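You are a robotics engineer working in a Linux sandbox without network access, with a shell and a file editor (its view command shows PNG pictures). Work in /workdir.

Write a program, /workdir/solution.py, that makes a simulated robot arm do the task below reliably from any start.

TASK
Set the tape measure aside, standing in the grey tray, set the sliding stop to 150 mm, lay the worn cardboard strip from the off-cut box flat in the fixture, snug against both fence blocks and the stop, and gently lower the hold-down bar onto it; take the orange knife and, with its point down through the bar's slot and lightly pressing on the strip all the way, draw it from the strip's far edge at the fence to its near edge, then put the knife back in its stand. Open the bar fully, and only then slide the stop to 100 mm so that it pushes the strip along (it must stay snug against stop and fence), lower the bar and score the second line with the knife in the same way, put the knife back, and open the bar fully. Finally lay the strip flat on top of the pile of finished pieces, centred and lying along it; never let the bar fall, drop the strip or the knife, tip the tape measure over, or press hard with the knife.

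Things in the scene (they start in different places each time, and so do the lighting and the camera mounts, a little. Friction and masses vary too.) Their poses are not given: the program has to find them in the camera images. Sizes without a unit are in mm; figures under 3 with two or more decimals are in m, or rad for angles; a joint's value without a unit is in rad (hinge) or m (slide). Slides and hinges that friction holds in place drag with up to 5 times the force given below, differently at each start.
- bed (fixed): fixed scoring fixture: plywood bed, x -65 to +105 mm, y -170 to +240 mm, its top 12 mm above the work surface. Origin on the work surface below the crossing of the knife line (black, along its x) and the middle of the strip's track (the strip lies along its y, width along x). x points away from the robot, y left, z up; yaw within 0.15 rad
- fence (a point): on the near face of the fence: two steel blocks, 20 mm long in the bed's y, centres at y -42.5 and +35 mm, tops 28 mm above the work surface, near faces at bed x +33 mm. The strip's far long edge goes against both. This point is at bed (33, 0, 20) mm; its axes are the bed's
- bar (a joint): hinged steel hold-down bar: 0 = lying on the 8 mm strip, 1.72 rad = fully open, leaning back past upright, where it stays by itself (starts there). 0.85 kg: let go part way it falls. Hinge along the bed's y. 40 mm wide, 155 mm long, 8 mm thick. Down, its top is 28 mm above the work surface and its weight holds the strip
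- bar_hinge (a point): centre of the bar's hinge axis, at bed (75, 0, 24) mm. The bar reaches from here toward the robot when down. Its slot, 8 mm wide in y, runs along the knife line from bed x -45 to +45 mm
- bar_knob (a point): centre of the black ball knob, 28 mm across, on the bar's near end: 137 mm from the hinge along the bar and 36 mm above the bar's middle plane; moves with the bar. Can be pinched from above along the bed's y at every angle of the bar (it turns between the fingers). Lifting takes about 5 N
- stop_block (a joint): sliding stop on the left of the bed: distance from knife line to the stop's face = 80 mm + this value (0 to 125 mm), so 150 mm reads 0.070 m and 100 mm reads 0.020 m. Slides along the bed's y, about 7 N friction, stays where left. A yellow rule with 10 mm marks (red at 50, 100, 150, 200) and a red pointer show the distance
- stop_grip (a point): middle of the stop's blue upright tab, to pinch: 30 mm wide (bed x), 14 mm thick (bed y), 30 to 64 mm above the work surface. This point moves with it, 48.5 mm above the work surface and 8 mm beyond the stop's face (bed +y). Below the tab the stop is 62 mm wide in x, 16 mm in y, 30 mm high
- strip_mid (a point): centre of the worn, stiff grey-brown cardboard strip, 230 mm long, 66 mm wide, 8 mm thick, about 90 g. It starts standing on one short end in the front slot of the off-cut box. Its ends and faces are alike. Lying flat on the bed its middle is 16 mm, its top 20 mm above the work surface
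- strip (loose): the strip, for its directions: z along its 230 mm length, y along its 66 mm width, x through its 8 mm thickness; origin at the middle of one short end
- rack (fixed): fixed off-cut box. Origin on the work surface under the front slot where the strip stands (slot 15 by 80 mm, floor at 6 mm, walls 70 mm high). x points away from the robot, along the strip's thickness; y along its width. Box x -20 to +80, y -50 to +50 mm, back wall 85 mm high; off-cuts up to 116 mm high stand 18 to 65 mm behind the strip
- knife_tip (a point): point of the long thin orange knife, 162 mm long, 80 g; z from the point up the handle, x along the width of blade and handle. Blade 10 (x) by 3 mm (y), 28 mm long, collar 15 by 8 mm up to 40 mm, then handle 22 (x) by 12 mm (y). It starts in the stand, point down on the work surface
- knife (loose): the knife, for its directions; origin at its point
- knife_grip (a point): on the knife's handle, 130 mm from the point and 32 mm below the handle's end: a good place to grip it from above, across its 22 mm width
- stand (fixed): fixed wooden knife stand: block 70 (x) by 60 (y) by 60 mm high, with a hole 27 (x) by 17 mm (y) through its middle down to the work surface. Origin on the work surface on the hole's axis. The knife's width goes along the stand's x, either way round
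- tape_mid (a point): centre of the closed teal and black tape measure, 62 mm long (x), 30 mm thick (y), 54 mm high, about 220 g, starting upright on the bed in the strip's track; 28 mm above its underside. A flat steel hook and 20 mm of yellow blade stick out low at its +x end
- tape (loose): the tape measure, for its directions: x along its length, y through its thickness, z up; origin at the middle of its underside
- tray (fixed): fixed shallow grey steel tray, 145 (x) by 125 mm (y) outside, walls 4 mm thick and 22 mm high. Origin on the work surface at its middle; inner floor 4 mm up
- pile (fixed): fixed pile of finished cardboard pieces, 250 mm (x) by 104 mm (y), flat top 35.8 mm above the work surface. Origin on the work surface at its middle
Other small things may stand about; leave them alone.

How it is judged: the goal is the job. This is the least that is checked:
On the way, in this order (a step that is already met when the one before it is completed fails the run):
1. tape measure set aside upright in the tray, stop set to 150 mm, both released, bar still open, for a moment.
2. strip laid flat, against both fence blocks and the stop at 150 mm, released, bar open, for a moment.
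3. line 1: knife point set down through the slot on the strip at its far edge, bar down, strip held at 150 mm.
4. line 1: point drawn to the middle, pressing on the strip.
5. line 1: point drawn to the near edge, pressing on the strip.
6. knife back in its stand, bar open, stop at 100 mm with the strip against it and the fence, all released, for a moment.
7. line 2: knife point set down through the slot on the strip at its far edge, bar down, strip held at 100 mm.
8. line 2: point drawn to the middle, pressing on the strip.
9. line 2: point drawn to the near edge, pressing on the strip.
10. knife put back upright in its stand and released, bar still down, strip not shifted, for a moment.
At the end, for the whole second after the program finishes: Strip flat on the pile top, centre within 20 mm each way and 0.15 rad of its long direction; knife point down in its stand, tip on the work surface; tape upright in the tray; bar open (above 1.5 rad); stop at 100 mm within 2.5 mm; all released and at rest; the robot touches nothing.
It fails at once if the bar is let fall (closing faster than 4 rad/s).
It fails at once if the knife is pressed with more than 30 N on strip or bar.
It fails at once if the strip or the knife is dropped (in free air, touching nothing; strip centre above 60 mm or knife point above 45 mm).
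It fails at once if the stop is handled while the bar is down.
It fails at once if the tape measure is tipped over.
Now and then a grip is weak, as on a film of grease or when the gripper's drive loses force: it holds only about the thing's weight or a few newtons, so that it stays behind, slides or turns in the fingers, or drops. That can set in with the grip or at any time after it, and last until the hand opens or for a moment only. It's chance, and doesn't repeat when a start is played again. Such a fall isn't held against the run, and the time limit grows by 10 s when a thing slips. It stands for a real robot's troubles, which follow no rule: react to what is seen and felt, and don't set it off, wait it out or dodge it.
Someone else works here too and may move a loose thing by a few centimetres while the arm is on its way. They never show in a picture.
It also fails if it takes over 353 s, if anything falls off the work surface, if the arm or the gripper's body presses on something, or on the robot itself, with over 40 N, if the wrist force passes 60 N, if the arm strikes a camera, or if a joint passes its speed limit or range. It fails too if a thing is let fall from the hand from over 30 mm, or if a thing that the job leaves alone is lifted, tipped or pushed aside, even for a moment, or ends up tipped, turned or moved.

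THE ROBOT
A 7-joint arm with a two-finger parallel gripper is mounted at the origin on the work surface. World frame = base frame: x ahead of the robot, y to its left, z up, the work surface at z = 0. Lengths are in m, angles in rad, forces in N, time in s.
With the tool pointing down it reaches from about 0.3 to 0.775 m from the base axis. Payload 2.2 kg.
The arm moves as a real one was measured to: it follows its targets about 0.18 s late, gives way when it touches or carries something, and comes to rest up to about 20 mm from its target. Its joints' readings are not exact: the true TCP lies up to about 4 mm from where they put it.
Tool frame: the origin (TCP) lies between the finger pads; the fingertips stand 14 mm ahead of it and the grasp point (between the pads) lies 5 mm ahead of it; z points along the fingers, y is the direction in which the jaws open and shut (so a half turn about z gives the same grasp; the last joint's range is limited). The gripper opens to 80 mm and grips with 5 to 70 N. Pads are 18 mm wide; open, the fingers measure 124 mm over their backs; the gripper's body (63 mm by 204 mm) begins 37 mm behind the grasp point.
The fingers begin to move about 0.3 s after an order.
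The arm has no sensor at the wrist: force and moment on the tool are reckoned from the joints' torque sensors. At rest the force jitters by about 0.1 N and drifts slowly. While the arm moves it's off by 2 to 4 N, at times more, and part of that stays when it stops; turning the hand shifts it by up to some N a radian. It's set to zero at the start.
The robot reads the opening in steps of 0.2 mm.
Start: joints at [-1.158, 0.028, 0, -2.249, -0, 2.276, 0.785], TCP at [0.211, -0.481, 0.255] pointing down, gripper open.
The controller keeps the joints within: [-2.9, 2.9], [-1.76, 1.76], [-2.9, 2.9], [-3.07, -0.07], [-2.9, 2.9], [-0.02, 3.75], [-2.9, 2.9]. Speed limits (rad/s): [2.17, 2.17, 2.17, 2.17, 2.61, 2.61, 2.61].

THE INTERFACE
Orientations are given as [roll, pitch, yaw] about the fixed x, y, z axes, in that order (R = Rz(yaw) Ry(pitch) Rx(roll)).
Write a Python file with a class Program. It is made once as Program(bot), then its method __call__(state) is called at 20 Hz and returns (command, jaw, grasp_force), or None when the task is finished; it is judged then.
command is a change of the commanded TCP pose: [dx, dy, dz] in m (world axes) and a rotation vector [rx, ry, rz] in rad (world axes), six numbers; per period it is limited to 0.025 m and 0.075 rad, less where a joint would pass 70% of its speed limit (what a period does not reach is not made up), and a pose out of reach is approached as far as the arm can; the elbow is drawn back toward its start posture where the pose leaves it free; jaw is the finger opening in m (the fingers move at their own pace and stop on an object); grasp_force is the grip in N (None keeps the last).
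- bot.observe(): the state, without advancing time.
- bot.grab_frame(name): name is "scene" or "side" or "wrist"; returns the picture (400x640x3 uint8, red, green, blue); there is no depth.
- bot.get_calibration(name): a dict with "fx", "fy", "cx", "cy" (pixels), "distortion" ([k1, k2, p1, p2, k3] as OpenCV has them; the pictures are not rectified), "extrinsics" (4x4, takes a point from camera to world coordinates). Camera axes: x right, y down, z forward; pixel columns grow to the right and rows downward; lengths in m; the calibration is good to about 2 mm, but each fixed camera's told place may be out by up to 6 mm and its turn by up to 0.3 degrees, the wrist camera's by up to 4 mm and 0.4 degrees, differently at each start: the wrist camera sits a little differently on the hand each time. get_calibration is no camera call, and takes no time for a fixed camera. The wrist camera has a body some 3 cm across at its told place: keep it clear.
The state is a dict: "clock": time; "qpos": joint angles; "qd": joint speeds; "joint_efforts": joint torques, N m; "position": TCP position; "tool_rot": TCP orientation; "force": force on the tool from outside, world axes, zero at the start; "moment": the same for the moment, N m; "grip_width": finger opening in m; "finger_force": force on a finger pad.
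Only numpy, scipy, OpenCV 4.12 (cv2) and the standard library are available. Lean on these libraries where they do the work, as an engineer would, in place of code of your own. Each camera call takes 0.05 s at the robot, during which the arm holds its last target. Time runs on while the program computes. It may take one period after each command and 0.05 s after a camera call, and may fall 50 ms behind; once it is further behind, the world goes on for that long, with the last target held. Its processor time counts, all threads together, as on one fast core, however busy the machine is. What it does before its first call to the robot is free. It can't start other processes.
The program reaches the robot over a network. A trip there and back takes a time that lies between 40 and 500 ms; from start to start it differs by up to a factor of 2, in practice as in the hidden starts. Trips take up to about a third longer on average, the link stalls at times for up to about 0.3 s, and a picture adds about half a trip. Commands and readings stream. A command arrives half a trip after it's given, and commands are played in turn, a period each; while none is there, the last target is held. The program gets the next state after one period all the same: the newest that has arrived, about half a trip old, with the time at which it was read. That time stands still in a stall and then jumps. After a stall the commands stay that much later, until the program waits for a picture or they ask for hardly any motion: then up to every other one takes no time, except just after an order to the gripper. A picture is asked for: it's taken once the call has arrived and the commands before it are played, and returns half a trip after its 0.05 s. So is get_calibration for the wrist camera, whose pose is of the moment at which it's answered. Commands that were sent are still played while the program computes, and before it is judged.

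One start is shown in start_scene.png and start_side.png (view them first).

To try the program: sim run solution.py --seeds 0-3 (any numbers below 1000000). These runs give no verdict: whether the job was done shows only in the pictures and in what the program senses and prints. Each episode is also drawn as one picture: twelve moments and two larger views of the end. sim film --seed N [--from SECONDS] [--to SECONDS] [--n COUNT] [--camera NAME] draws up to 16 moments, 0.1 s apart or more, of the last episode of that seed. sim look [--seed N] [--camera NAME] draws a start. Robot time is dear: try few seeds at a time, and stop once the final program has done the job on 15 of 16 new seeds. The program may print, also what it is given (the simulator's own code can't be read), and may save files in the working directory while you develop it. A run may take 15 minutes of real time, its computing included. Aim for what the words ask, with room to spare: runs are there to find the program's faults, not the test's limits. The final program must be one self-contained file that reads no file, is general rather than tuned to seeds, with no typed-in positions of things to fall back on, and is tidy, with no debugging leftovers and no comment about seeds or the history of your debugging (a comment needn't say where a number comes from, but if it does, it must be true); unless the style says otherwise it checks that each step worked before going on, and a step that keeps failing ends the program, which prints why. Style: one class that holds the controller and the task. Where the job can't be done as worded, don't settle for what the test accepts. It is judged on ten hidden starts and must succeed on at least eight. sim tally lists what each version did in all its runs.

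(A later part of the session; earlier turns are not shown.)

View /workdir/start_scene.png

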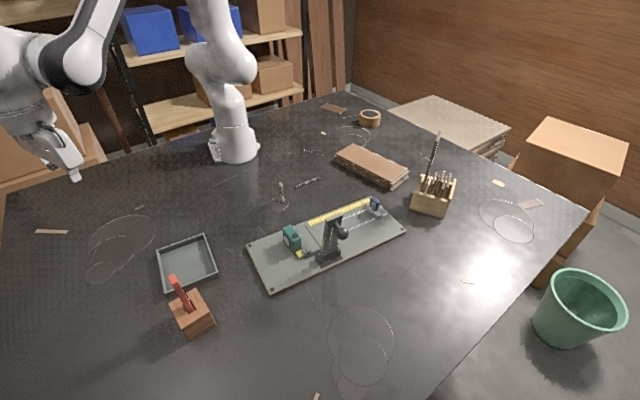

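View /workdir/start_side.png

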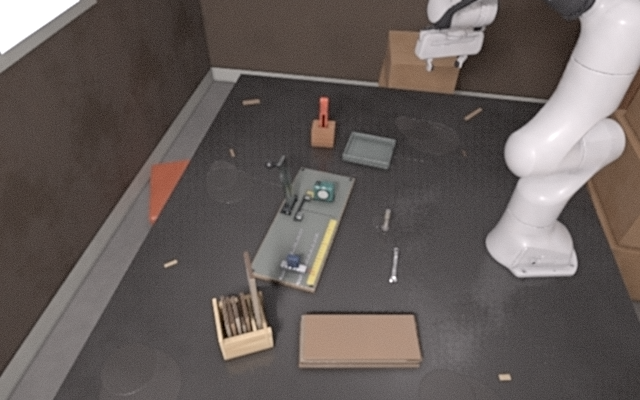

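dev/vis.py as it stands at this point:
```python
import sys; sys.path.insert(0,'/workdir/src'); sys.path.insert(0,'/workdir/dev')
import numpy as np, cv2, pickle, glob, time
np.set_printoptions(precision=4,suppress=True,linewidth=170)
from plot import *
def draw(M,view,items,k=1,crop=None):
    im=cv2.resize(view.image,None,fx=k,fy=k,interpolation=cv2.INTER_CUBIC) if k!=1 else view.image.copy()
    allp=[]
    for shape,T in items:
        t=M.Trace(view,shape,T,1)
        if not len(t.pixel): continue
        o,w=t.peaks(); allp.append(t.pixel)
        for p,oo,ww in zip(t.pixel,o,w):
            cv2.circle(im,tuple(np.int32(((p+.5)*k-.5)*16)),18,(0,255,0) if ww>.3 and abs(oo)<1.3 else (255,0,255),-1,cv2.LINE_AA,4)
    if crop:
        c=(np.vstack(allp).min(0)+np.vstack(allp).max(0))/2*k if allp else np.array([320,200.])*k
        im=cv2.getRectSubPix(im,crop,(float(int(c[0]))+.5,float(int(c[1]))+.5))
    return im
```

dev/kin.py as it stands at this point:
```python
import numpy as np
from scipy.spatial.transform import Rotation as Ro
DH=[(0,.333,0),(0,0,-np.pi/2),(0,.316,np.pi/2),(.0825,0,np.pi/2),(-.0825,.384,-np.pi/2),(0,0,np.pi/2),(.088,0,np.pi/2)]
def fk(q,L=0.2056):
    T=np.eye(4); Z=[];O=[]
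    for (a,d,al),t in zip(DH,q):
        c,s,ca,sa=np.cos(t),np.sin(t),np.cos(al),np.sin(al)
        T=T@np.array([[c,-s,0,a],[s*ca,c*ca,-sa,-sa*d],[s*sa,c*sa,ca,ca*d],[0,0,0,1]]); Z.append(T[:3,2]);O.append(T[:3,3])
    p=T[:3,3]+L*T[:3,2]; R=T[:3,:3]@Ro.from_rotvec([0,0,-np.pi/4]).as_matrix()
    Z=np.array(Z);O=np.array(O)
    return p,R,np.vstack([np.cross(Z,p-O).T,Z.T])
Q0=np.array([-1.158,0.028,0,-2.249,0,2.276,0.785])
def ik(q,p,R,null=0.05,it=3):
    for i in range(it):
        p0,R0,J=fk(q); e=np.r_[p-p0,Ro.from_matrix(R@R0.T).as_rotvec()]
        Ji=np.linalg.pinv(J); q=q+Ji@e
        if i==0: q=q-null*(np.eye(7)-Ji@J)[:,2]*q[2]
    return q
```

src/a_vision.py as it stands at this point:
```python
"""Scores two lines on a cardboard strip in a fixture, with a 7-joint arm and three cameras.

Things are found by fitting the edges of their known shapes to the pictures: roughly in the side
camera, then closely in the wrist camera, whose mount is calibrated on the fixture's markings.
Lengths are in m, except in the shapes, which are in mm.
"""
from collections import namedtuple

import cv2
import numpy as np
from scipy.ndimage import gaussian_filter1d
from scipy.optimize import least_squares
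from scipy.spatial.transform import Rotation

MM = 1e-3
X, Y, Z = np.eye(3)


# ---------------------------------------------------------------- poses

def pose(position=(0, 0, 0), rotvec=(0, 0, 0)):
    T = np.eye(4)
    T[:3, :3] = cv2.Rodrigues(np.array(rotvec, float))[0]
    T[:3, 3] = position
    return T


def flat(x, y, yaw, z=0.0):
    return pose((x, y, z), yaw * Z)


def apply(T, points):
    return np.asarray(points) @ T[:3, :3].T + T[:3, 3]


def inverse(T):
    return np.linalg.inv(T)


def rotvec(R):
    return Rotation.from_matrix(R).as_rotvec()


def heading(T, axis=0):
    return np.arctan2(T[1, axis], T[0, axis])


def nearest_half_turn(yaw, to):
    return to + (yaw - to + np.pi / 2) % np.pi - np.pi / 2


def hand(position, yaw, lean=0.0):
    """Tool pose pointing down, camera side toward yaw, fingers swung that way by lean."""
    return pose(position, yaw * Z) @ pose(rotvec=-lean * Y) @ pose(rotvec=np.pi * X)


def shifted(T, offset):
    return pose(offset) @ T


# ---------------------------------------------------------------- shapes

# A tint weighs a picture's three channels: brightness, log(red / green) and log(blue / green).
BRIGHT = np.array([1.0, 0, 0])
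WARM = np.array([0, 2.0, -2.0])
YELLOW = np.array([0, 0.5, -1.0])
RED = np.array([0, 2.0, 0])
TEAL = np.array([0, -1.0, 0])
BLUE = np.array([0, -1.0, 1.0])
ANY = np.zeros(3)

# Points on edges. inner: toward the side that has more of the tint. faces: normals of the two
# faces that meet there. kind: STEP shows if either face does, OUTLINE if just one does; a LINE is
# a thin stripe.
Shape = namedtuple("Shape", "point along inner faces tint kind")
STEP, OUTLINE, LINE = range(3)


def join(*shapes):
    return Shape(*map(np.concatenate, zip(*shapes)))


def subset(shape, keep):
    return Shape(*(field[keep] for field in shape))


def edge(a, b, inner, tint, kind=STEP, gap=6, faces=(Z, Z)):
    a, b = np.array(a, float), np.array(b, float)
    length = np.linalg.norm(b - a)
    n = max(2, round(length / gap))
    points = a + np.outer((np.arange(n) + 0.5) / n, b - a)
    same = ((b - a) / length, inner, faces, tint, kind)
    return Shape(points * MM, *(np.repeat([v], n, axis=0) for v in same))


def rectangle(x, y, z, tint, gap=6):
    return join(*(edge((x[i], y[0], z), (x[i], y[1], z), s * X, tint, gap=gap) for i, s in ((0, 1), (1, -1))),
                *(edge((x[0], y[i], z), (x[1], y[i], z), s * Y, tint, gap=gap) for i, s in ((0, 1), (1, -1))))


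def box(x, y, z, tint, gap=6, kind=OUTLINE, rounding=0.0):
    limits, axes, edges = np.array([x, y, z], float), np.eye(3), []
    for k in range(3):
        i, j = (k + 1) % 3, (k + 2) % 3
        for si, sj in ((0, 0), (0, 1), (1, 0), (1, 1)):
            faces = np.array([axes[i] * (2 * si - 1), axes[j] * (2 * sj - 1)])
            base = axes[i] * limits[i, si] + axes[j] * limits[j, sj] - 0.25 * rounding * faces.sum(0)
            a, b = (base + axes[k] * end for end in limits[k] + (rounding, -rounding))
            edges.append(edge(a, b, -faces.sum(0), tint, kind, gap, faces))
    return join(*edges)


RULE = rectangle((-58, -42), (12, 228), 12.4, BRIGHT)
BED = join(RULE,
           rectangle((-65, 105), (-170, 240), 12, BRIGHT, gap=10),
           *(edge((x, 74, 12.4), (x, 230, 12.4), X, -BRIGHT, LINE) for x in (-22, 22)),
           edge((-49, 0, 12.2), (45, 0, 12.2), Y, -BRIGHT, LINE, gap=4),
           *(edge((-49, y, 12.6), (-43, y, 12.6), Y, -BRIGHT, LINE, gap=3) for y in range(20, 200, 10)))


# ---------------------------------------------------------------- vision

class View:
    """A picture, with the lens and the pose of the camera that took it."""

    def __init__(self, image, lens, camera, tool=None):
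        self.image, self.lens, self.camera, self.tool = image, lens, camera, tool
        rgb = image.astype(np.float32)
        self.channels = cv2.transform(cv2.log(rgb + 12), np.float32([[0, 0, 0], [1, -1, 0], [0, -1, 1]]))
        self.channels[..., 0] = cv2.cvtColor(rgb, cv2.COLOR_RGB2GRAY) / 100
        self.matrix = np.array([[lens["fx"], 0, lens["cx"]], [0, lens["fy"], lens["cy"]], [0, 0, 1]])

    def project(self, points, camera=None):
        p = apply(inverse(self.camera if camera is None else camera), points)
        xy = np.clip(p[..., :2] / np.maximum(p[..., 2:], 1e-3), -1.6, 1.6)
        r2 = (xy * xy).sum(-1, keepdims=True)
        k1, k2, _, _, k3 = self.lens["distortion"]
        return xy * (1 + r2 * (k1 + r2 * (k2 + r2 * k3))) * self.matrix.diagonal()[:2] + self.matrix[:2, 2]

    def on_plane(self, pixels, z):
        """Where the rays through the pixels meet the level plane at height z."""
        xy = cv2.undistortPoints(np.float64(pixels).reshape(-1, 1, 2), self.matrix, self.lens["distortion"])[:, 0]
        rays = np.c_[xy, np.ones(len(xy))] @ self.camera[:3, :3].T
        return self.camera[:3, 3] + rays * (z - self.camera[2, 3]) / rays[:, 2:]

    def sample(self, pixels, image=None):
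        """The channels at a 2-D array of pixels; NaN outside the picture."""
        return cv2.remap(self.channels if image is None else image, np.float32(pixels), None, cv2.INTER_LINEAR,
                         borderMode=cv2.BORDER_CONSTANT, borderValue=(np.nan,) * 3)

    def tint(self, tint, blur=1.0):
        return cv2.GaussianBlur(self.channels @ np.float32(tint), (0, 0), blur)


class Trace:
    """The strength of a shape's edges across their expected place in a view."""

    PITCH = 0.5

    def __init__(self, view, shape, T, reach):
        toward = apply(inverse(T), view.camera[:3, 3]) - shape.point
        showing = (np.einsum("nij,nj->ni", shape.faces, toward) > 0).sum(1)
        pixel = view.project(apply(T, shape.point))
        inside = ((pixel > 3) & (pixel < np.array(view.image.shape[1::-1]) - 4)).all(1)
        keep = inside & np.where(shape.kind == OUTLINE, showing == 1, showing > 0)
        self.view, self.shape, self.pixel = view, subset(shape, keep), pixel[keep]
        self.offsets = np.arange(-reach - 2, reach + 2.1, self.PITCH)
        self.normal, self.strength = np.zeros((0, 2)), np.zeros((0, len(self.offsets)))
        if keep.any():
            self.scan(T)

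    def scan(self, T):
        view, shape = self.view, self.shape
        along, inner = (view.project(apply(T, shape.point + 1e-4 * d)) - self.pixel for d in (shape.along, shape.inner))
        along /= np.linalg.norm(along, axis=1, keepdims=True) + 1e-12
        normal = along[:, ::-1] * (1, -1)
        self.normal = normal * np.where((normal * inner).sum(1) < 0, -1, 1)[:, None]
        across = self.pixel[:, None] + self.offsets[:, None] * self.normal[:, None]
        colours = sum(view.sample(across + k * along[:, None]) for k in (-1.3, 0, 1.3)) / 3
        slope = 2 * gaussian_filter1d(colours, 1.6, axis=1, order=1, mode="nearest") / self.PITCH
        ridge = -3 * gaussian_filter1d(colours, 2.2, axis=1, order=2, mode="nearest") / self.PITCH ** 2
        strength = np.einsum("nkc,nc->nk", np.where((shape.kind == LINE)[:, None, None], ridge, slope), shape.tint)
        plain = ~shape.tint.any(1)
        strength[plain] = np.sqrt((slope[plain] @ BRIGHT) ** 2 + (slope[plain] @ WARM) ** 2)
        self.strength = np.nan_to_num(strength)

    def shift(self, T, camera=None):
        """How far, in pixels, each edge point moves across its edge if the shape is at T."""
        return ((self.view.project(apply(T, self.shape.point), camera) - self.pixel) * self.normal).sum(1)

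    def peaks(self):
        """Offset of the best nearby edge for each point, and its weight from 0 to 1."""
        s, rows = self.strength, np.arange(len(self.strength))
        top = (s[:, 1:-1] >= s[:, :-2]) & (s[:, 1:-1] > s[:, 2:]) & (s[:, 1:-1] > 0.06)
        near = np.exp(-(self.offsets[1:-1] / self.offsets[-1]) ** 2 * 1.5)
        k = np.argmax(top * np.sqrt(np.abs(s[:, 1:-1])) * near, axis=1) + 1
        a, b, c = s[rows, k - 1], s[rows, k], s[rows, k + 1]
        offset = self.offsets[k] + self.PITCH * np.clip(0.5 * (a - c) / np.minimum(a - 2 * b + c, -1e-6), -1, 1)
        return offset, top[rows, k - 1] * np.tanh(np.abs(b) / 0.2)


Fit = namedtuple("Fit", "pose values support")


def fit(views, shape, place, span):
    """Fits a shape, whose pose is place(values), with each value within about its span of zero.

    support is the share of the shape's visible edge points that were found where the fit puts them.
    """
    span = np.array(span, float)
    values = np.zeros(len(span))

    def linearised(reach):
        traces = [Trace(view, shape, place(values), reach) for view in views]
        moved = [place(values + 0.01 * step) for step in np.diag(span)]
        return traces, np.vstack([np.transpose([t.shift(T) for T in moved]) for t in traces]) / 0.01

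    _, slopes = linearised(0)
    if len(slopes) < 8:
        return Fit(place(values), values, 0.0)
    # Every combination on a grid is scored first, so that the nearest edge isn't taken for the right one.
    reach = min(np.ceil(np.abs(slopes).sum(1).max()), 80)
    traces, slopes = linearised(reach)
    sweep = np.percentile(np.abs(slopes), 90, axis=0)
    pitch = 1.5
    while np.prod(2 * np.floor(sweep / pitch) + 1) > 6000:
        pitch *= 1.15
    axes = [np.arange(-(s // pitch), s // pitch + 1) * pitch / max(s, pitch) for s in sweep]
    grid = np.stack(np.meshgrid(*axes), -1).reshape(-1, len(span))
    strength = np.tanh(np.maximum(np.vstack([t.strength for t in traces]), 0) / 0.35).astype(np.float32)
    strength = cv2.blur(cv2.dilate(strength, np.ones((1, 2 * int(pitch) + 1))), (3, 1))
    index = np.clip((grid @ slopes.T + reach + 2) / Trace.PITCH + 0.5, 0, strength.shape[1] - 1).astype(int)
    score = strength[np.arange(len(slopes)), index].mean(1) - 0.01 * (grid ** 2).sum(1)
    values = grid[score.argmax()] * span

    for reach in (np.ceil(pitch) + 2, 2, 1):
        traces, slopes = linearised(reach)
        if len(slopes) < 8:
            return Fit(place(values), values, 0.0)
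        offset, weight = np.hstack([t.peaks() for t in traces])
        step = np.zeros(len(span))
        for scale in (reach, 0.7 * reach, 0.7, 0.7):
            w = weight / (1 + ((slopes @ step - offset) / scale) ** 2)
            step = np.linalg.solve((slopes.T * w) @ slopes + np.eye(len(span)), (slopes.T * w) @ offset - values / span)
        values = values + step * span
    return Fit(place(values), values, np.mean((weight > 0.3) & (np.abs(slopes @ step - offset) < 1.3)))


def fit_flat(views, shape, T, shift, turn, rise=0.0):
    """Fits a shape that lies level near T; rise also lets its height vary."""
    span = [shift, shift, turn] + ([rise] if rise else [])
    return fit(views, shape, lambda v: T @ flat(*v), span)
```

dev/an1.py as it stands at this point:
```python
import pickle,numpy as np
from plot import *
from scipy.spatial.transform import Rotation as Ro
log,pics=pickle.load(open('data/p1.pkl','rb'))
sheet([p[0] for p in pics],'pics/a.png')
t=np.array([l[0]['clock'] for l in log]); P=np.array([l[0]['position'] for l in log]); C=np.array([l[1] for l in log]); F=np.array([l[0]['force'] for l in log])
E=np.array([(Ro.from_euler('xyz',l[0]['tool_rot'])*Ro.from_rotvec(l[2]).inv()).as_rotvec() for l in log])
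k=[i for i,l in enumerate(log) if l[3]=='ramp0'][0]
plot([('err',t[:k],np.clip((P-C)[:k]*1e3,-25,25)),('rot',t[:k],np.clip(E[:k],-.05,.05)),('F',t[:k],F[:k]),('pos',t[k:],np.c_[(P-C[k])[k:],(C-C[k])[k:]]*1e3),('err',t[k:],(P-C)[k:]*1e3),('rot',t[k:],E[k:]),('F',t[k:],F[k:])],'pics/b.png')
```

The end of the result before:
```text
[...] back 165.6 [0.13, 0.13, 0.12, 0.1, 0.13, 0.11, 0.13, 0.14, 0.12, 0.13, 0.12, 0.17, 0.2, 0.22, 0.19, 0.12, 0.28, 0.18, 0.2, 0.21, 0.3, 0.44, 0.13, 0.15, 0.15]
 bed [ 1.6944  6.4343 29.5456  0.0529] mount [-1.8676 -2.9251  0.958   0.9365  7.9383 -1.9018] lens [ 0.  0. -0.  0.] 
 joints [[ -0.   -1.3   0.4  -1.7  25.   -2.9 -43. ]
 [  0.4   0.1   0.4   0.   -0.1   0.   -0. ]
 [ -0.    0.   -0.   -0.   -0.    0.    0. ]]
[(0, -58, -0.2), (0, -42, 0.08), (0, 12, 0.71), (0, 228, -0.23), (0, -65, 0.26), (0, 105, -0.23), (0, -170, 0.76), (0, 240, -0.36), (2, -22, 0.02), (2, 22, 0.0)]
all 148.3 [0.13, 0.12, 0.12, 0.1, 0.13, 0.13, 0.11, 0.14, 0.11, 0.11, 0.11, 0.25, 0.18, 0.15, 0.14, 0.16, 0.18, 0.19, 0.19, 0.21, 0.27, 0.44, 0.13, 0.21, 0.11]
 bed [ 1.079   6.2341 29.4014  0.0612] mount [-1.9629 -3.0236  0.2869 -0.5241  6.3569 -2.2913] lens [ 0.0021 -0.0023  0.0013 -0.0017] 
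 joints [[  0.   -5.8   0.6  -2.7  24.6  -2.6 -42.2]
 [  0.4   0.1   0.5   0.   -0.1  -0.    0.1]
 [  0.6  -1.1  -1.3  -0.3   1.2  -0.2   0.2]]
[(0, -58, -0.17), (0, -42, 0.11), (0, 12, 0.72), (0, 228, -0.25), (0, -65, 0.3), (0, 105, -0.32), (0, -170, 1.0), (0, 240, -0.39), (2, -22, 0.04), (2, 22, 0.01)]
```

```bash
cd /workdir; python3 - <<'E'
s=open('src/a_vision.py').read()
a=s.index('RULE = '); b=s.index('# ---------------------------------------------------------------- vision')
s=s[:a]+'''BED_OUTLINE = rectangle((-64.7, 104.8), (-169.4, 239.7), 12, BRIGHT, gap=10)
BED_ROUGH = join(rectangle((-58, -42), (12.5, 227.5), 12.4, YELLOW, gap=15), BED_OUTLINE)
BED = join(BED_OUTLINE,
           rectangle((-58, -42), (12.5, 227.7), 12.4, BRIGHT),
           *(edge((-49, y, 12.6), (-43, y, 12.6), Y, -BRIGHT, LINE, gap=3) for y in range(20, 200, 10)))
BARE_BED = join(BED,
                *(edge((x, 74, 12.4), (x, 230, 12.4), X, -BRIGHT, LINE) for x in (-22, 22)),
                edge((-49, 0, 12.2), (45, 0, 12.2), Y, -BRIGHT, LINE, gap=4))
STOP = join(rectangle((-31, 31), (0, 16), 30, ANY, gap=4), box((-15, 15), (1, 15), (30, 64), BLUE, 3, rounding=2))
TAPE = box((-31, 31), (-15, 15), (5, 54), TEAL, gap=4, rounding=5)
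TRAY = join(rectangle((-72.5, 72.5), (-62.5, 62.5), 22, BRIGHT), box((-72.5, 72.5), (-62.5, 62.5), (0, 22), TEAL * 4))
STAND = box((-35, 35), (-30, 30), (0, 60), WARM, gap=4)
HANDLE = box((-11, 11), (-6, 6), (40, 162), RED, gap=3, rounding=2)
PILE = join(rectangle((-125, 125), (-52, 52), 35.8, BRIGHT, gap=10), box((-125, 125), (-52, 52), (0, 35.8), WARM, gap=10))
RACK = join(box((-20, 80), (-50, 50), (0, 70), WARM, gap=8), rectangle((73, 80), (-50, 50), 85, BRIGHT, gap=8))
STRIP = box((-4, 4), (-33, 33), (-115, 115), WARM)
STRIP_END = rectangle((-4, 4), (-33, 33), 115, ANY, gap=2)


'''+s[b:]
s=s.replace('''Fit = namedtuple("Fit", "pose values support")''','''Fit = namedtuple("Fit", "pose values support information", defaults=[None])''')
s=s.replace('''    return Fit(place(values), values, np.mean((weight > 0.3) & (np.abs(slopes @ step - offset) < 1.3)))
''','''    support = np.mean((weight > 0.3) & (np.abs(slopes @ step - offset) < 1.3))
    return Fit(place(values), values, support, (slopes.T * w) @ slopes / np.outer(span, span))
''')
s=s.replace('''def edge(a''','''def placed(shape, T):
    R = T[:3, :3].T
    return Shape(apply(T, shape.point), shape.along @ R, shape.inner @ R, shape.faces @ R, shape.tint, shape.kind)


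def edge(a''')
s+='''

def search(view, shape, mark, tint, level, yaws):
    """Finds a level shape anywhere within reach. Its point mark shows more of the tint than level."""
    spots = np.mgrid[0.1:0.8:0.012, -0.75:0.75:0.012].reshape(2, -1).T
    spots = np.c_[spots, np.full(len(spots), mark[2])][np.abs(np.hypot(*spots.T) - 0.53) < 0.28]
    blurred = cv2.GaussianBlur(view.channels, (0, 0), 1.2)
    spots = spots[view.sample(view.project(spots)[None], blurred)[0] @ tint > level]
    if not len(spots):
        return Fit(None, None, 0.0)
    few = subset(shape, np.linspace(0, len(shape.kind) - 1, 70).astype(int))
    poses, scores = [], []
    for yaw in yaws:
        turned = placed(few, flat(0, 0, yaw))
        origins = spots - apply(flat(0, 0, yaw), mark)
        points = origins[:, None] + turned.point
        showing = (np.einsum("nij,mnj->mni", turned.faces, view.camera[:3, 3] - points) > 0).sum(2)
        visible = np.where(few.kind == OUTLINE, showing == 1, showing > 0)
        inside, outside = (view.sample(view.project(points + d * turned.inner), blurred) for d in (0.007, -0.007))
        contrast = np.nan_to_num(((inside - outside) * few.tint).sum(2))
        scores.append((np.tanh(contrast / 0.3) * visible).sum(1) / visible.sum(1))
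        poses.append(np.c_[origins[:, :2], np.full(len(origins), yaw)])
    best = np.vstack(poses)[np.argsort(-np.concatenate(scores))[:3]]
    return max((fit_flat([view], shape, flat(*p), 0.012, yaws[1] - yaws[0]) for p in best), key=lambda f: f.support)
'''
open('src/a_vision.py','w').write(s)
E
cat > dev/an7.py <<'E'
from vis import *
import a_vision as M
from a_vision import *
ims=[]
for fn in sorted(glob.glob('data/p0_*')):
    d=pickle.load(open(fn,'rb')); im,c=d['side']; v=View(im,c,c['extrinsics']); t=time.process_time()
    half=np.arange(-1.57,1.57,.13)
    RS=join(RACK,placed(box((-4,4),(-33,33),(90,236),WARM,10),np.eye(4)))
    SK=join(STAND,box((-11, 11), (-6, 6), (100, 162), RED, gap=4, rounding=2))
    it=[(BED_ROUGH,(-.05,.12,.012),YELLOW,.3,np.arange(-.2,.21,.04)),(TRAY,(0,0,.004),TEAL,.03,half),(SK,(0,0,.04),RED,.5,half[::2]),(PILE,(0,0,.036),WARM,.4,half),(RS,(.03,0,.05),WARM,.4,np.arange(-1.4,1.41,.2))]
    fs=[search(v,*i) for i in it]
    print(fn[-7:-4],*['%.3f %.3f %5.2f (%.2f) |'%(*f.pose[:2,3],heading(f.pose),f.support) for f in fs],round(time.process_time()-t,2),(inverse(fs[0].pose)@fs[4].pose)[:2,3])
    ims.append(draw(M,v,[(i[0],f.pose) for i,f in zip(it,fs)])[70:390,170:470])
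sheet([cv2.resize(i,None,fx=1.28,fy=1.28) for i in ims],'pics/a.png',5)
E
python3 dev/an7.py
```

View /workdir/pics/a.png

```text
000 0.544 -0.022 -0.06 (0.82) | 0.545 -0.124 -0.04 (0.47) | 0.560 -0.357 -0.71 (0.78) | 0.378 0.357 -0.15 (0.73) | 0.576 0.345  0.53 (0.49) | 0.62 [0.0118 0.3679]
001 0.530 -0.021 -0.12 (0.80) | 0.523 -0.124 -0.11 (0.56) | 0.573 -0.341  0.89 (0.77) | 0.387 0.348  0.07 (0.70) | 0.595 0.406 -1.02 (0.48) | 0.64 [0.0122 0.4319]
002 0.529 -0.010  0.13 (0.81) | 0.551 -0.359 -0.05 (0.77) | 0.418 -0.349  0.80 (0.68) | 0.398 0.341  0.06 (0.72) | 0.579 0.351  0.89 (0.50) | 0.53 [0.0971 0.3514]
003 0.513 -0.030  0.02 (0.72) | 0.440 -0.341 -1.33 (0.65) | 0.562 -0.357  0.78 (0.68) | 0.393 0.344  0.06 (0.67) | 0.602 0.346  0.83 (0.49) | 0.54 [0.0964 0.3751]
004 0.548 -0.019 -0.13 (0.84) | 0.541 -0.118 -0.12 (0.45) | 0.436 -0.311  0.75 (0.56) | 0.382 0.348  0.18 (0.73) | 0.600 0.360  0.67 (0.51) | 0.55 [0.0051 0.382 ]
005 0.542 -0.012 -0.06 (0.82) | 0.409 -0.319  0.18 (0.73) | 0.555 -0.344  1.28 (0.74) | 0.377 0.350  0.00 (0.76) | 0.582 0.358  0.77 (0.51) | 0.57 [0.0156 0.3727]
006 0.530 -0.025 -0.04 (0.70) | 0.523 -0.119  1.53 (0.51) | 0.547 -0.344 -1.01 (0.59) | 0.386 0.351 -0.03 (0.76) | 0.583 0.339  0.75 (0.54) | 0.63 [0.0388 0.3655]
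007 0.537 -0.005 -0.08 (0.74) | 0.556 -0.370  0.01 (0.59) | 0.436 -0.342  0.98 (0.60) | 0.388 0.348 -0.19 (0.68) | 0.577 0.360  0.42 (0.47) | 0.58 [0.0095 0.3666]
008 0.519 -0.011  0.08 (0.76) | 0.536 -0.115  0.09 (0.48) | 0.553 -0.376  0.97 (0.76) | 0.384 0.342 -0.14 (0.66) | 0.574 0.345  0.42 (0.48) | 0.54 [0.0841 0.3501]
009 0.521 -0.028 -0.14 (0.76) | 0.513 -0.128 -0.14 (0.55) | 0.440 -0.323  0.90 (0.57) | 0.383 0.344 -0.16 (0.66) | 0.578 0.334  0.59 (0.45) | 0.53 [0.0056 0.367 ]
010 0.547 -0.024 -0.11 (0.81) | 0.561 -0.135  0.34 (0.34) | 0.424 -0.297  0.55 (0.76) | 0.391 0.347  0.15 (0.69) | 0.419 -0.205 -0.43 (0.36) | 0.57 [-0.1075 -0.1935]
011 0.517 -0.022  0.04 (0.78) | 0.546 -0.128  0.52 (0.43) | 0.416 -0.321  0.89 (0.73) | 0.394 0.345 -0.17 (0.71) | 0.571 0.352  0.79 (0.46) | 0.6 [0.0685 0.3715]
012 0.523 -0.004 -0.09 (0.76) | 0.555 -0.375 -0.01 (0.79) | 0.434 -0.314  0.33 (0.73) | 0.382 0.347  0.11 (0.73) | 0.597 0.363  0.43 (0.48) | 0.54 [0.04  0.373]
013 0.541 -0.012 -0.07 (0.84) | 0.540 -0.113 -0.06 (0.51) | 0.425 -0.316  0.65 (0.72) | 0.376 0.333  0.08 (0.62) | 0.594 0.362  0.78 (0.46) | 0.51 [0.0249 0.3771]
014 0.533 -0.009 -0.14 (0.82) | 0.556 -0.350  0.21 (0.75) | 0.408 -0.312  0.41 (0.86) | 0.391 0.345 -0.17 (0.84) | 0.596 0.354  0.81 (0.56) | 0.56 [0.0115 0.3675]
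```

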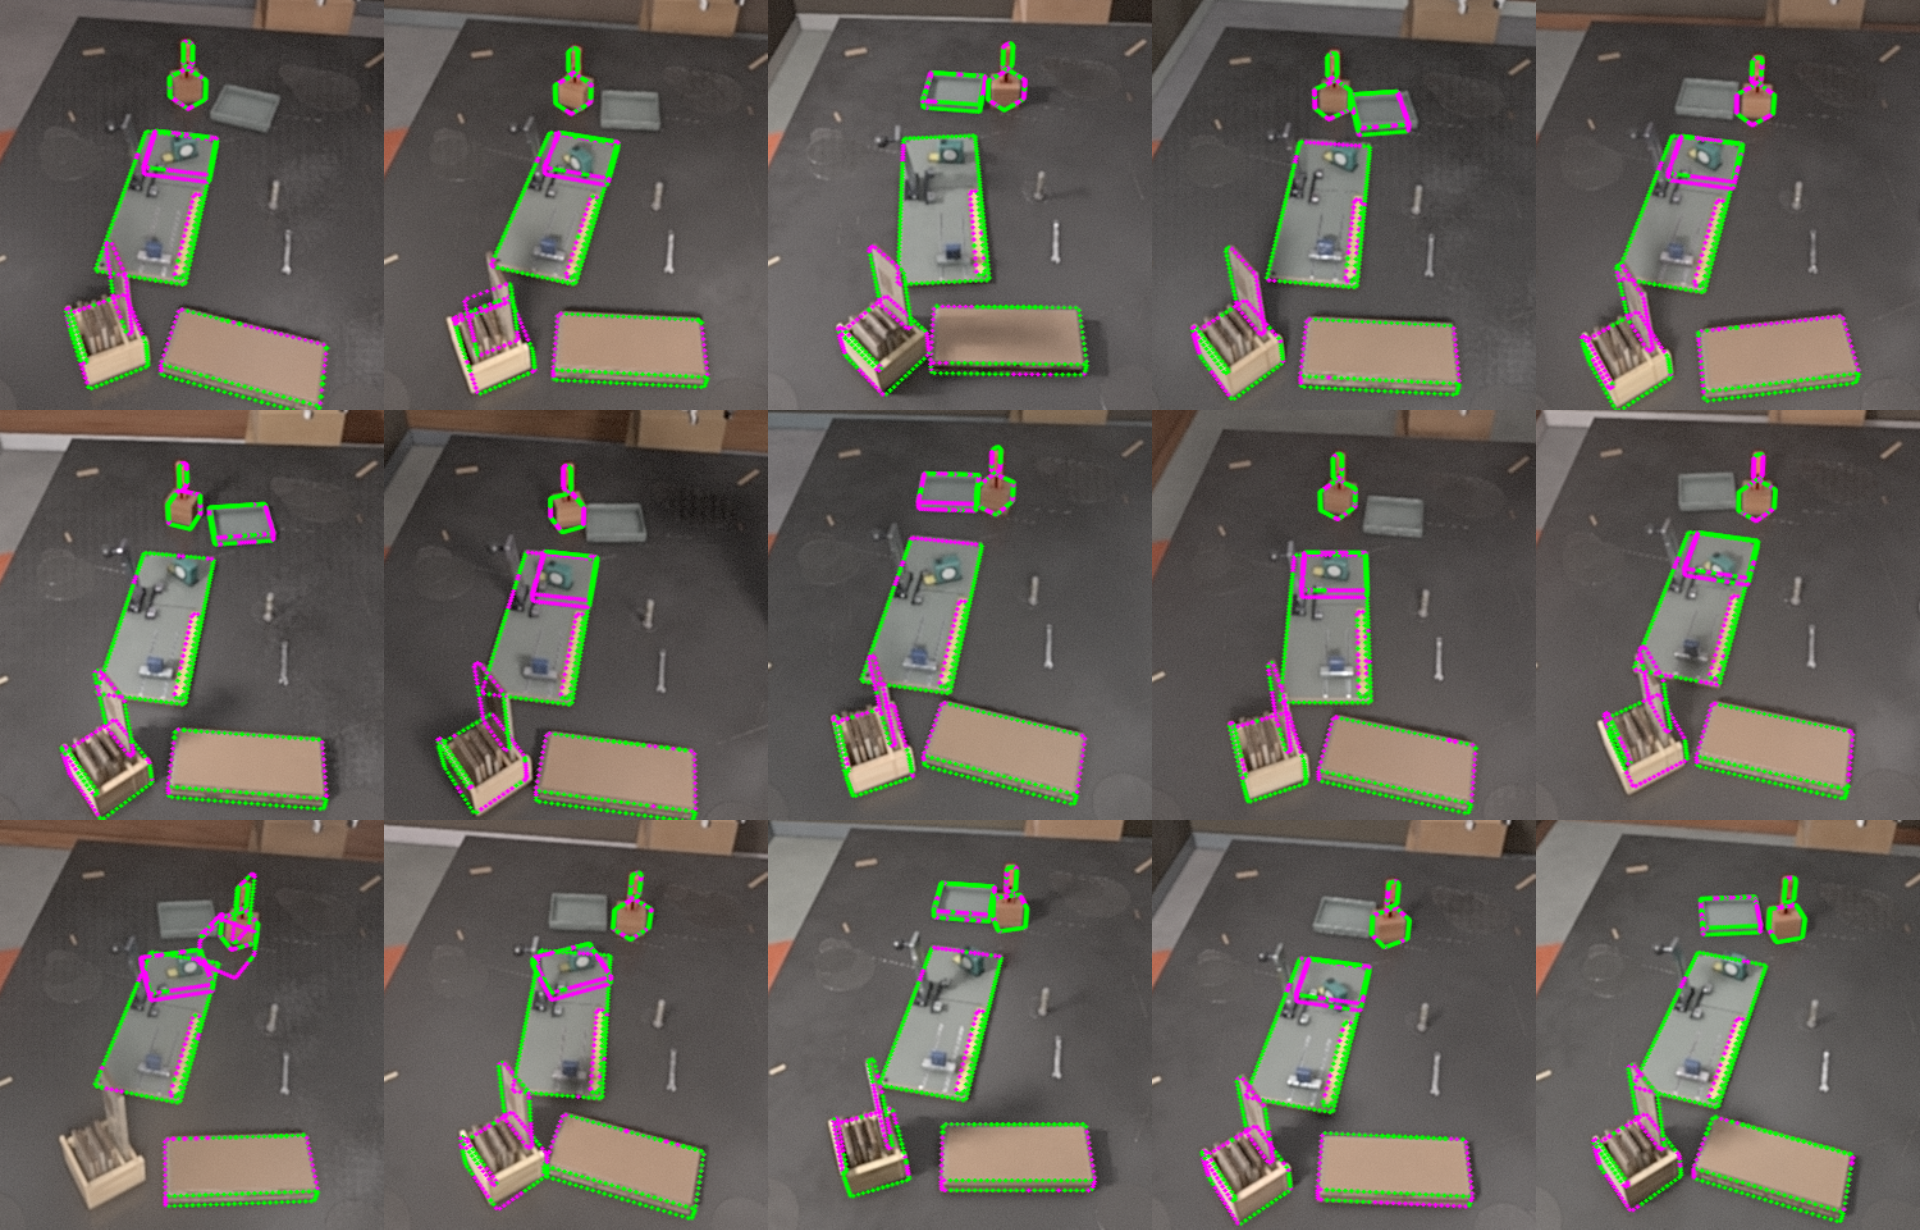

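```bash
cd /workdir; python3 - <<'E'
s=open('src/a_vision.py').read()
a=s.index('# A tint weighs'); b=s.index('# Points on edges')
s=s[:a]+'''# A tint weighs a picture's three channels: brightness, red less green, and blue less green.
CHANNELS = np.float32([[0.3, 0.59, 0.11], [1, -1, 0], [0, -1, 1]]) / 100
BRIGHT = np.array([1.0, 0, 0])
WARM = np.array([0, 1.5, -1.5])
YELLOW = np.array([0, 0.5, -1.0])
RED = np.array([0, 1.0, 0])
TEAL = np.array([0, -1.5, 0])
BLUE = np.array([0, -1.5, 1.5])
ANY = np.zeros(3)

'''+s[b:]
a=s.index('        rgb = image'); b=s.index('        self.matrix')
s=s[:a]+'        self.channels = cv2.transform(image.astype(np.float32), CHANNELS)\n'+s[b:]
s=s.replace('''def search(view, shape, mark, tint, level, yaws):
    """Finds a level shape anywhere within reach. Its point mark shows more of the tint than level."""
''','''def search(view, shape, mark, tint, level, yaws, taken=()):
    """Finds a level shape anywhere within reach, but not on what is taken: (pose, x range, y range).

    The shape's point mark shows more of the tint than the work surface does, by level.
    """
''').replace('''    spots = spots[view.sample(view.project(spots)[None], blurred)[0] @ tint > level]
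''','''    shade = view.sample(view.project(spots)[None], blurred)[0] @ tint
    spots = spots[shade - np.nanmedian(shade) > level]
    for T, *ranges in taken:
        local, (low, high) = apply(inverse(T), spots)[:, :2], np.transpose(ranges)
        spots = spots[((local < low) | (local > high)).any(1)]
''')
s=s.replace("STAND = box((-35, 35), (-30, 30), (0, 60), WARM, gap=4)","STAND = join(box((-35, 35), (-30, 30), (0, 60), WARM, gap=4), rectangle((-35, 35), (-30, 30), 60, ANY, gap=4))")
s=s.replace("(0, 22), TEAL * 4))","(0, 22), TEAL * 3))")
open('src/a_vision.py','w').write(s)
s=open('dev/an7.py').read()
s=s.replace("    fs=[search(v,*i) for i in it]","""    fs=[]; taken=[]
    for i,r in zip(it,[((-.11,.15),(-.21,.28)),((-.07,.07),(-.06,.06)),((-.08,.08),(-.2,.1)),((-.125,.125),(-.05,.05)),((0,0),(0,0))]):
        fs.append(search(v,*i,taken)); taken.append((fs[-1].pose,*r))""").replace("TEAL,.03,","TEAL+BRIGHT*.3,.1,").replace("RED,.5","RED,.3").replace("np.arange(-1.4,1.41,.2)","np.arange(-.2,1.41,.15)")
open('dev/an7.py','w').write(s)
E
python3 dev/an7.py; cp pics/a.png pics/b.png
cat > dev/an8.py <<'E'
from vis import *
import a_vision as M
from a_vision import *
from kin import fk
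log,pics=pickle.load(open('data/p1.pkl','rb'))
off=np.array([0,-2,1.4,-2.4,24.9,-2.8,-42.9])*1e-3; dm=pose(np.array([-1.89,-2.91,1.05])*1e-3,np.array([1,8,-1.8])*1e-3)
V=[]
for im,c,_,st in pics:
    T=np.eye(4);T[:3,3],T[:3,:3],_=fk(st['qpos']); mount=inverse(T)@c['extrinsics']
    T[:3,3],T[:3,:3],_=fk(st['qpos']+off); V.append(View(im,c,T@mount@dm))
B=flat(.5449,-.039,-.083)@flat(.0015,.007,.0305); ims=[]
def show(v,sh,f,k=2):
    print(f.pose[:3,3],round(heading(f.pose),3),f.values,round(f.support,2),round(time.process_time()-show.t,3)); ims.append(draw(M,v,[(sh,f.pose)],k,(480,400))); show.t=time.process_time()
show.t=0
best=lambda fs:max(fs,key=lambda f:f.support)
for k in(0,1):
    f=best(fit_flat([V[k]],STAND,flat(.56,-.357,y),.025,.2) for y in np.arange(-1.2,1.6,.4)); show(V[k],STAND,f)
S=f.pose
g=fit([V[1]],HANDLE,lambda v:S@pose((0,0,0),v),[.1,.1,.15]); show(V[1],HANDLE,g,3)
f=best(fit_flat([V[0]],TRAY,flat(.41,-.32,y),.025,.2) for y in (-.2,1.37)); show(V[0],TRAY,f,1.5)
for k in(2,3):
    f=best(fit_flat([V[k]],TAPE,B@flat(0,-.1,y,.012),.02,.2) for y in np.arange(-.8,.81,.4)); show(V[k],TAPE,f,3)
for k in(3,4,9):
    f=fit([V[k]],STOP,lambda v:B@pose(Y*(.17+v[0])),[.04]); show(V[k],STOP,f,3 if k<9 else 2)
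f=fit_flat([V[6]],RACK,flat(.576,.345,.53),.025,.2); show(V[6],RACK,f); R=f.pose
SS=join(STRIP,STRIP_END)
f=fit([V[6]],SS,lambda v:R@pose((0,v[0],.006),(0,v[1],v[2]))@pose(Z*.115),[.01,.1,.1]); show(V[6],SS,f)
f=fit_flat([V[7]],PILE,flat(.378,.357,-.15),.025,.1); show(V[7],PILE,f,1.3)
sheet(ims,'pics/a.png',4)
E
python3 dev/an8.py
```

View /workdir/pics/a.png

```text
000 0.544 -0.022 -0.06 (0.91) | 0.410 -0.323 -0.22 (0.84) | 0.565 -0.367  0.33 (0.87) | 0.378 0.354 -0.16 (0.77) | 0.577 0.339  0.54 (0.58) | 0.48 [0.0128 0.3629]
001 0.530 -0.021 -0.12 (0.91) | 0.424 -0.319  0.07 (0.84) | 0.568 -0.354 -0.35 (0.84) | 0.388 0.343  0.07 (0.83) | 0.596 0.364  0.59 (0.50) | 0.48 [0.0188 0.3904]
002 0.529 -0.011  0.13 (0.93) | 0.553 -0.359 -0.04 (0.89) | 0.421 -0.343  0.07 (0.96) | 0.400 0.342  0.05 (0.80) | 0.580 0.349  0.83 (0.75) | 0.39 [0.0973 0.3497]
003 0.513 -0.031  0.02 (0.84) | 0.428 -0.351  0.26 (0.72) | 0.560 -0.376  1.36 (0.77) | 0.393 0.340  0.06 (0.85) | 0.601 0.345  0.82 (0.74) | 0.44 [0.0954 0.3737]
004 0.548 -0.020 -0.13 (0.95) | 0.558 -0.353 -0.07 (0.73) | 0.433 -0.325 -0.02 (0.94) | 0.383 0.345  0.18 (0.81) | 0.578 0.390  0.59 (0.30) | 0.41 [-0.0214  0.4097]
005 0.543 -0.013 -0.07 (0.93) | 0.408 -0.319  0.17 (0.85) | 0.562 -0.355  1.19 (0.81) | 0.377 0.347  0.00 (0.80) | 0.581 0.358  0.73 (0.68) | 0.48 [0.0144 0.3733]
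006 0.531 -0.031 -0.04 (0.87) | 0.424 -0.343  0.13 (0.81) | 0.544 -0.356  0.34 (0.90) | 0.386 0.347 -0.04 (0.78) | 0.539 0.388  0.70 (0.31) | 0.44 [-0.0099  0.4196]
007 0.537 -0.005 -0.08 (0.82) | 0.556 -0.369  0.02 (0.76) | 0.433 -0.333 -0.22 (0.83) | 0.388 0.344 -0.19 (0.84) | 0.560 0.388  0.57 (0.35) | 0.42 [-0.0099  0.3933]
008 0.519 -0.011  0.08 (0.84) | 0.405 -0.345 -0.04 (0.85) | 0.549 -0.389  1.16 (0.73) | 0.383 0.338 -0.15 (0.88) | 0.576 0.338  0.47 (0.55) | 0.4 [0.0858 0.3435]
009 0.521 -0.030 -0.14 (0.89) | 0.572 -0.378  0.15 (0.75) | 0.440 -0.334  0.02 (0.89) | 0.383 0.339 -0.16 (0.81) | 0.577 0.360  0.60 (0.45) | 0.4 [0.0009 0.3941]
010 0.547 -0.024 -0.11 (0.91) | 0.561 -0.351  0.23 (0.84) | 0.418 -0.311 -0.18 (0.89) | 0.392 0.343  0.15 (0.83) | 0.594 0.354  0.66 (0.71) | 0.41 [0.0062 0.3817]
011 0.517 -0.023  0.04 (0.89) | 0.556 -0.356  0.09 (0.92) | 0.419 -0.323  0.10 (0.83) | 0.397 0.341 -0.17 (0.68) | 0.572 0.349  0.67 (0.80) | 0.5 [0.0703 0.3697]
012 0.523 -0.004 -0.09 (0.84) | 0.554 -0.374 -0.03 (0.84) | 0.437 -0.324  0.05 (0.93) | 0.383 0.350  0.12 (0.90) | 0.604 0.361  0.48 (0.61) | 0.48 [0.0462 0.3716]
013 0.541 -0.013 -0.07 (0.92) | 0.547 -0.371 -0.03 (0.79) | 0.429 -0.323  0.33 (0.87) | 0.376 0.336  0.09 (0.89) | 0.591 0.350  0.98 (0.38) | 0.44 [0.0225 0.3658]
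014 0.533 -0.009 -0.14 (0.91) | 0.557 -0.351  0.21 (0.93) | 0.415 -0.316  0.36 (0.90) | 0.393 0.342 -0.17 (0.74) | 0.591 0.358  0.75 (0.54) | 0.43 [0.0059 0.3716]
[ 0.5683 -0.3732  0.    ] 0.339 [ 0.0014 -0.0182 -0.0611] 0.93 1.141
[ 0.5683 -0.3738  0.    ] 0.333 [ 0.0011 -0.0187 -0.0666] 0.88 0.429
[ 0.5683 -0.3738  0.    ] 0.437 [0.0425 0.0025 0.1031] 0.72 0.03
[ 0.4119 -0.3289  0.    ] -0.22 [ 0.0036 -0.0083 -0.0197] 1.0 0.143
[ 0.5316 -0.1339  0.012 ] 0.532 [-0.0102  0.0017  0.184 ] 0.48 0.127
[ 0.5399 -0.1294  0.012 ] 0.634 [ 0.0004  0.0032 -0.1136] 0.5 0.128
[0.5573 0.1651 0.    ] -0.052 [0.0275] 0.73 0.018
[0.5574 0.1658 0.    ] -0.052 [0.0282] 0.6 0.029
[0.5574 0.1661 0.    ] -0.052 [0.0285] 0.52 0.006
[0.5798 0.3384 0.    ] 0.528 [-0.0001 -0.0076 -0.002 ] 0.83 0.018
[0.5778 0.3379 0.121 ] 0.526 [ 0.0005 -0.017  -0.0019] 0.59 0.064
[0.384  0.3518 0.    ] -0.156 [ 0.0067 -0.0042 -0.006 ] 0.64 0.063
```

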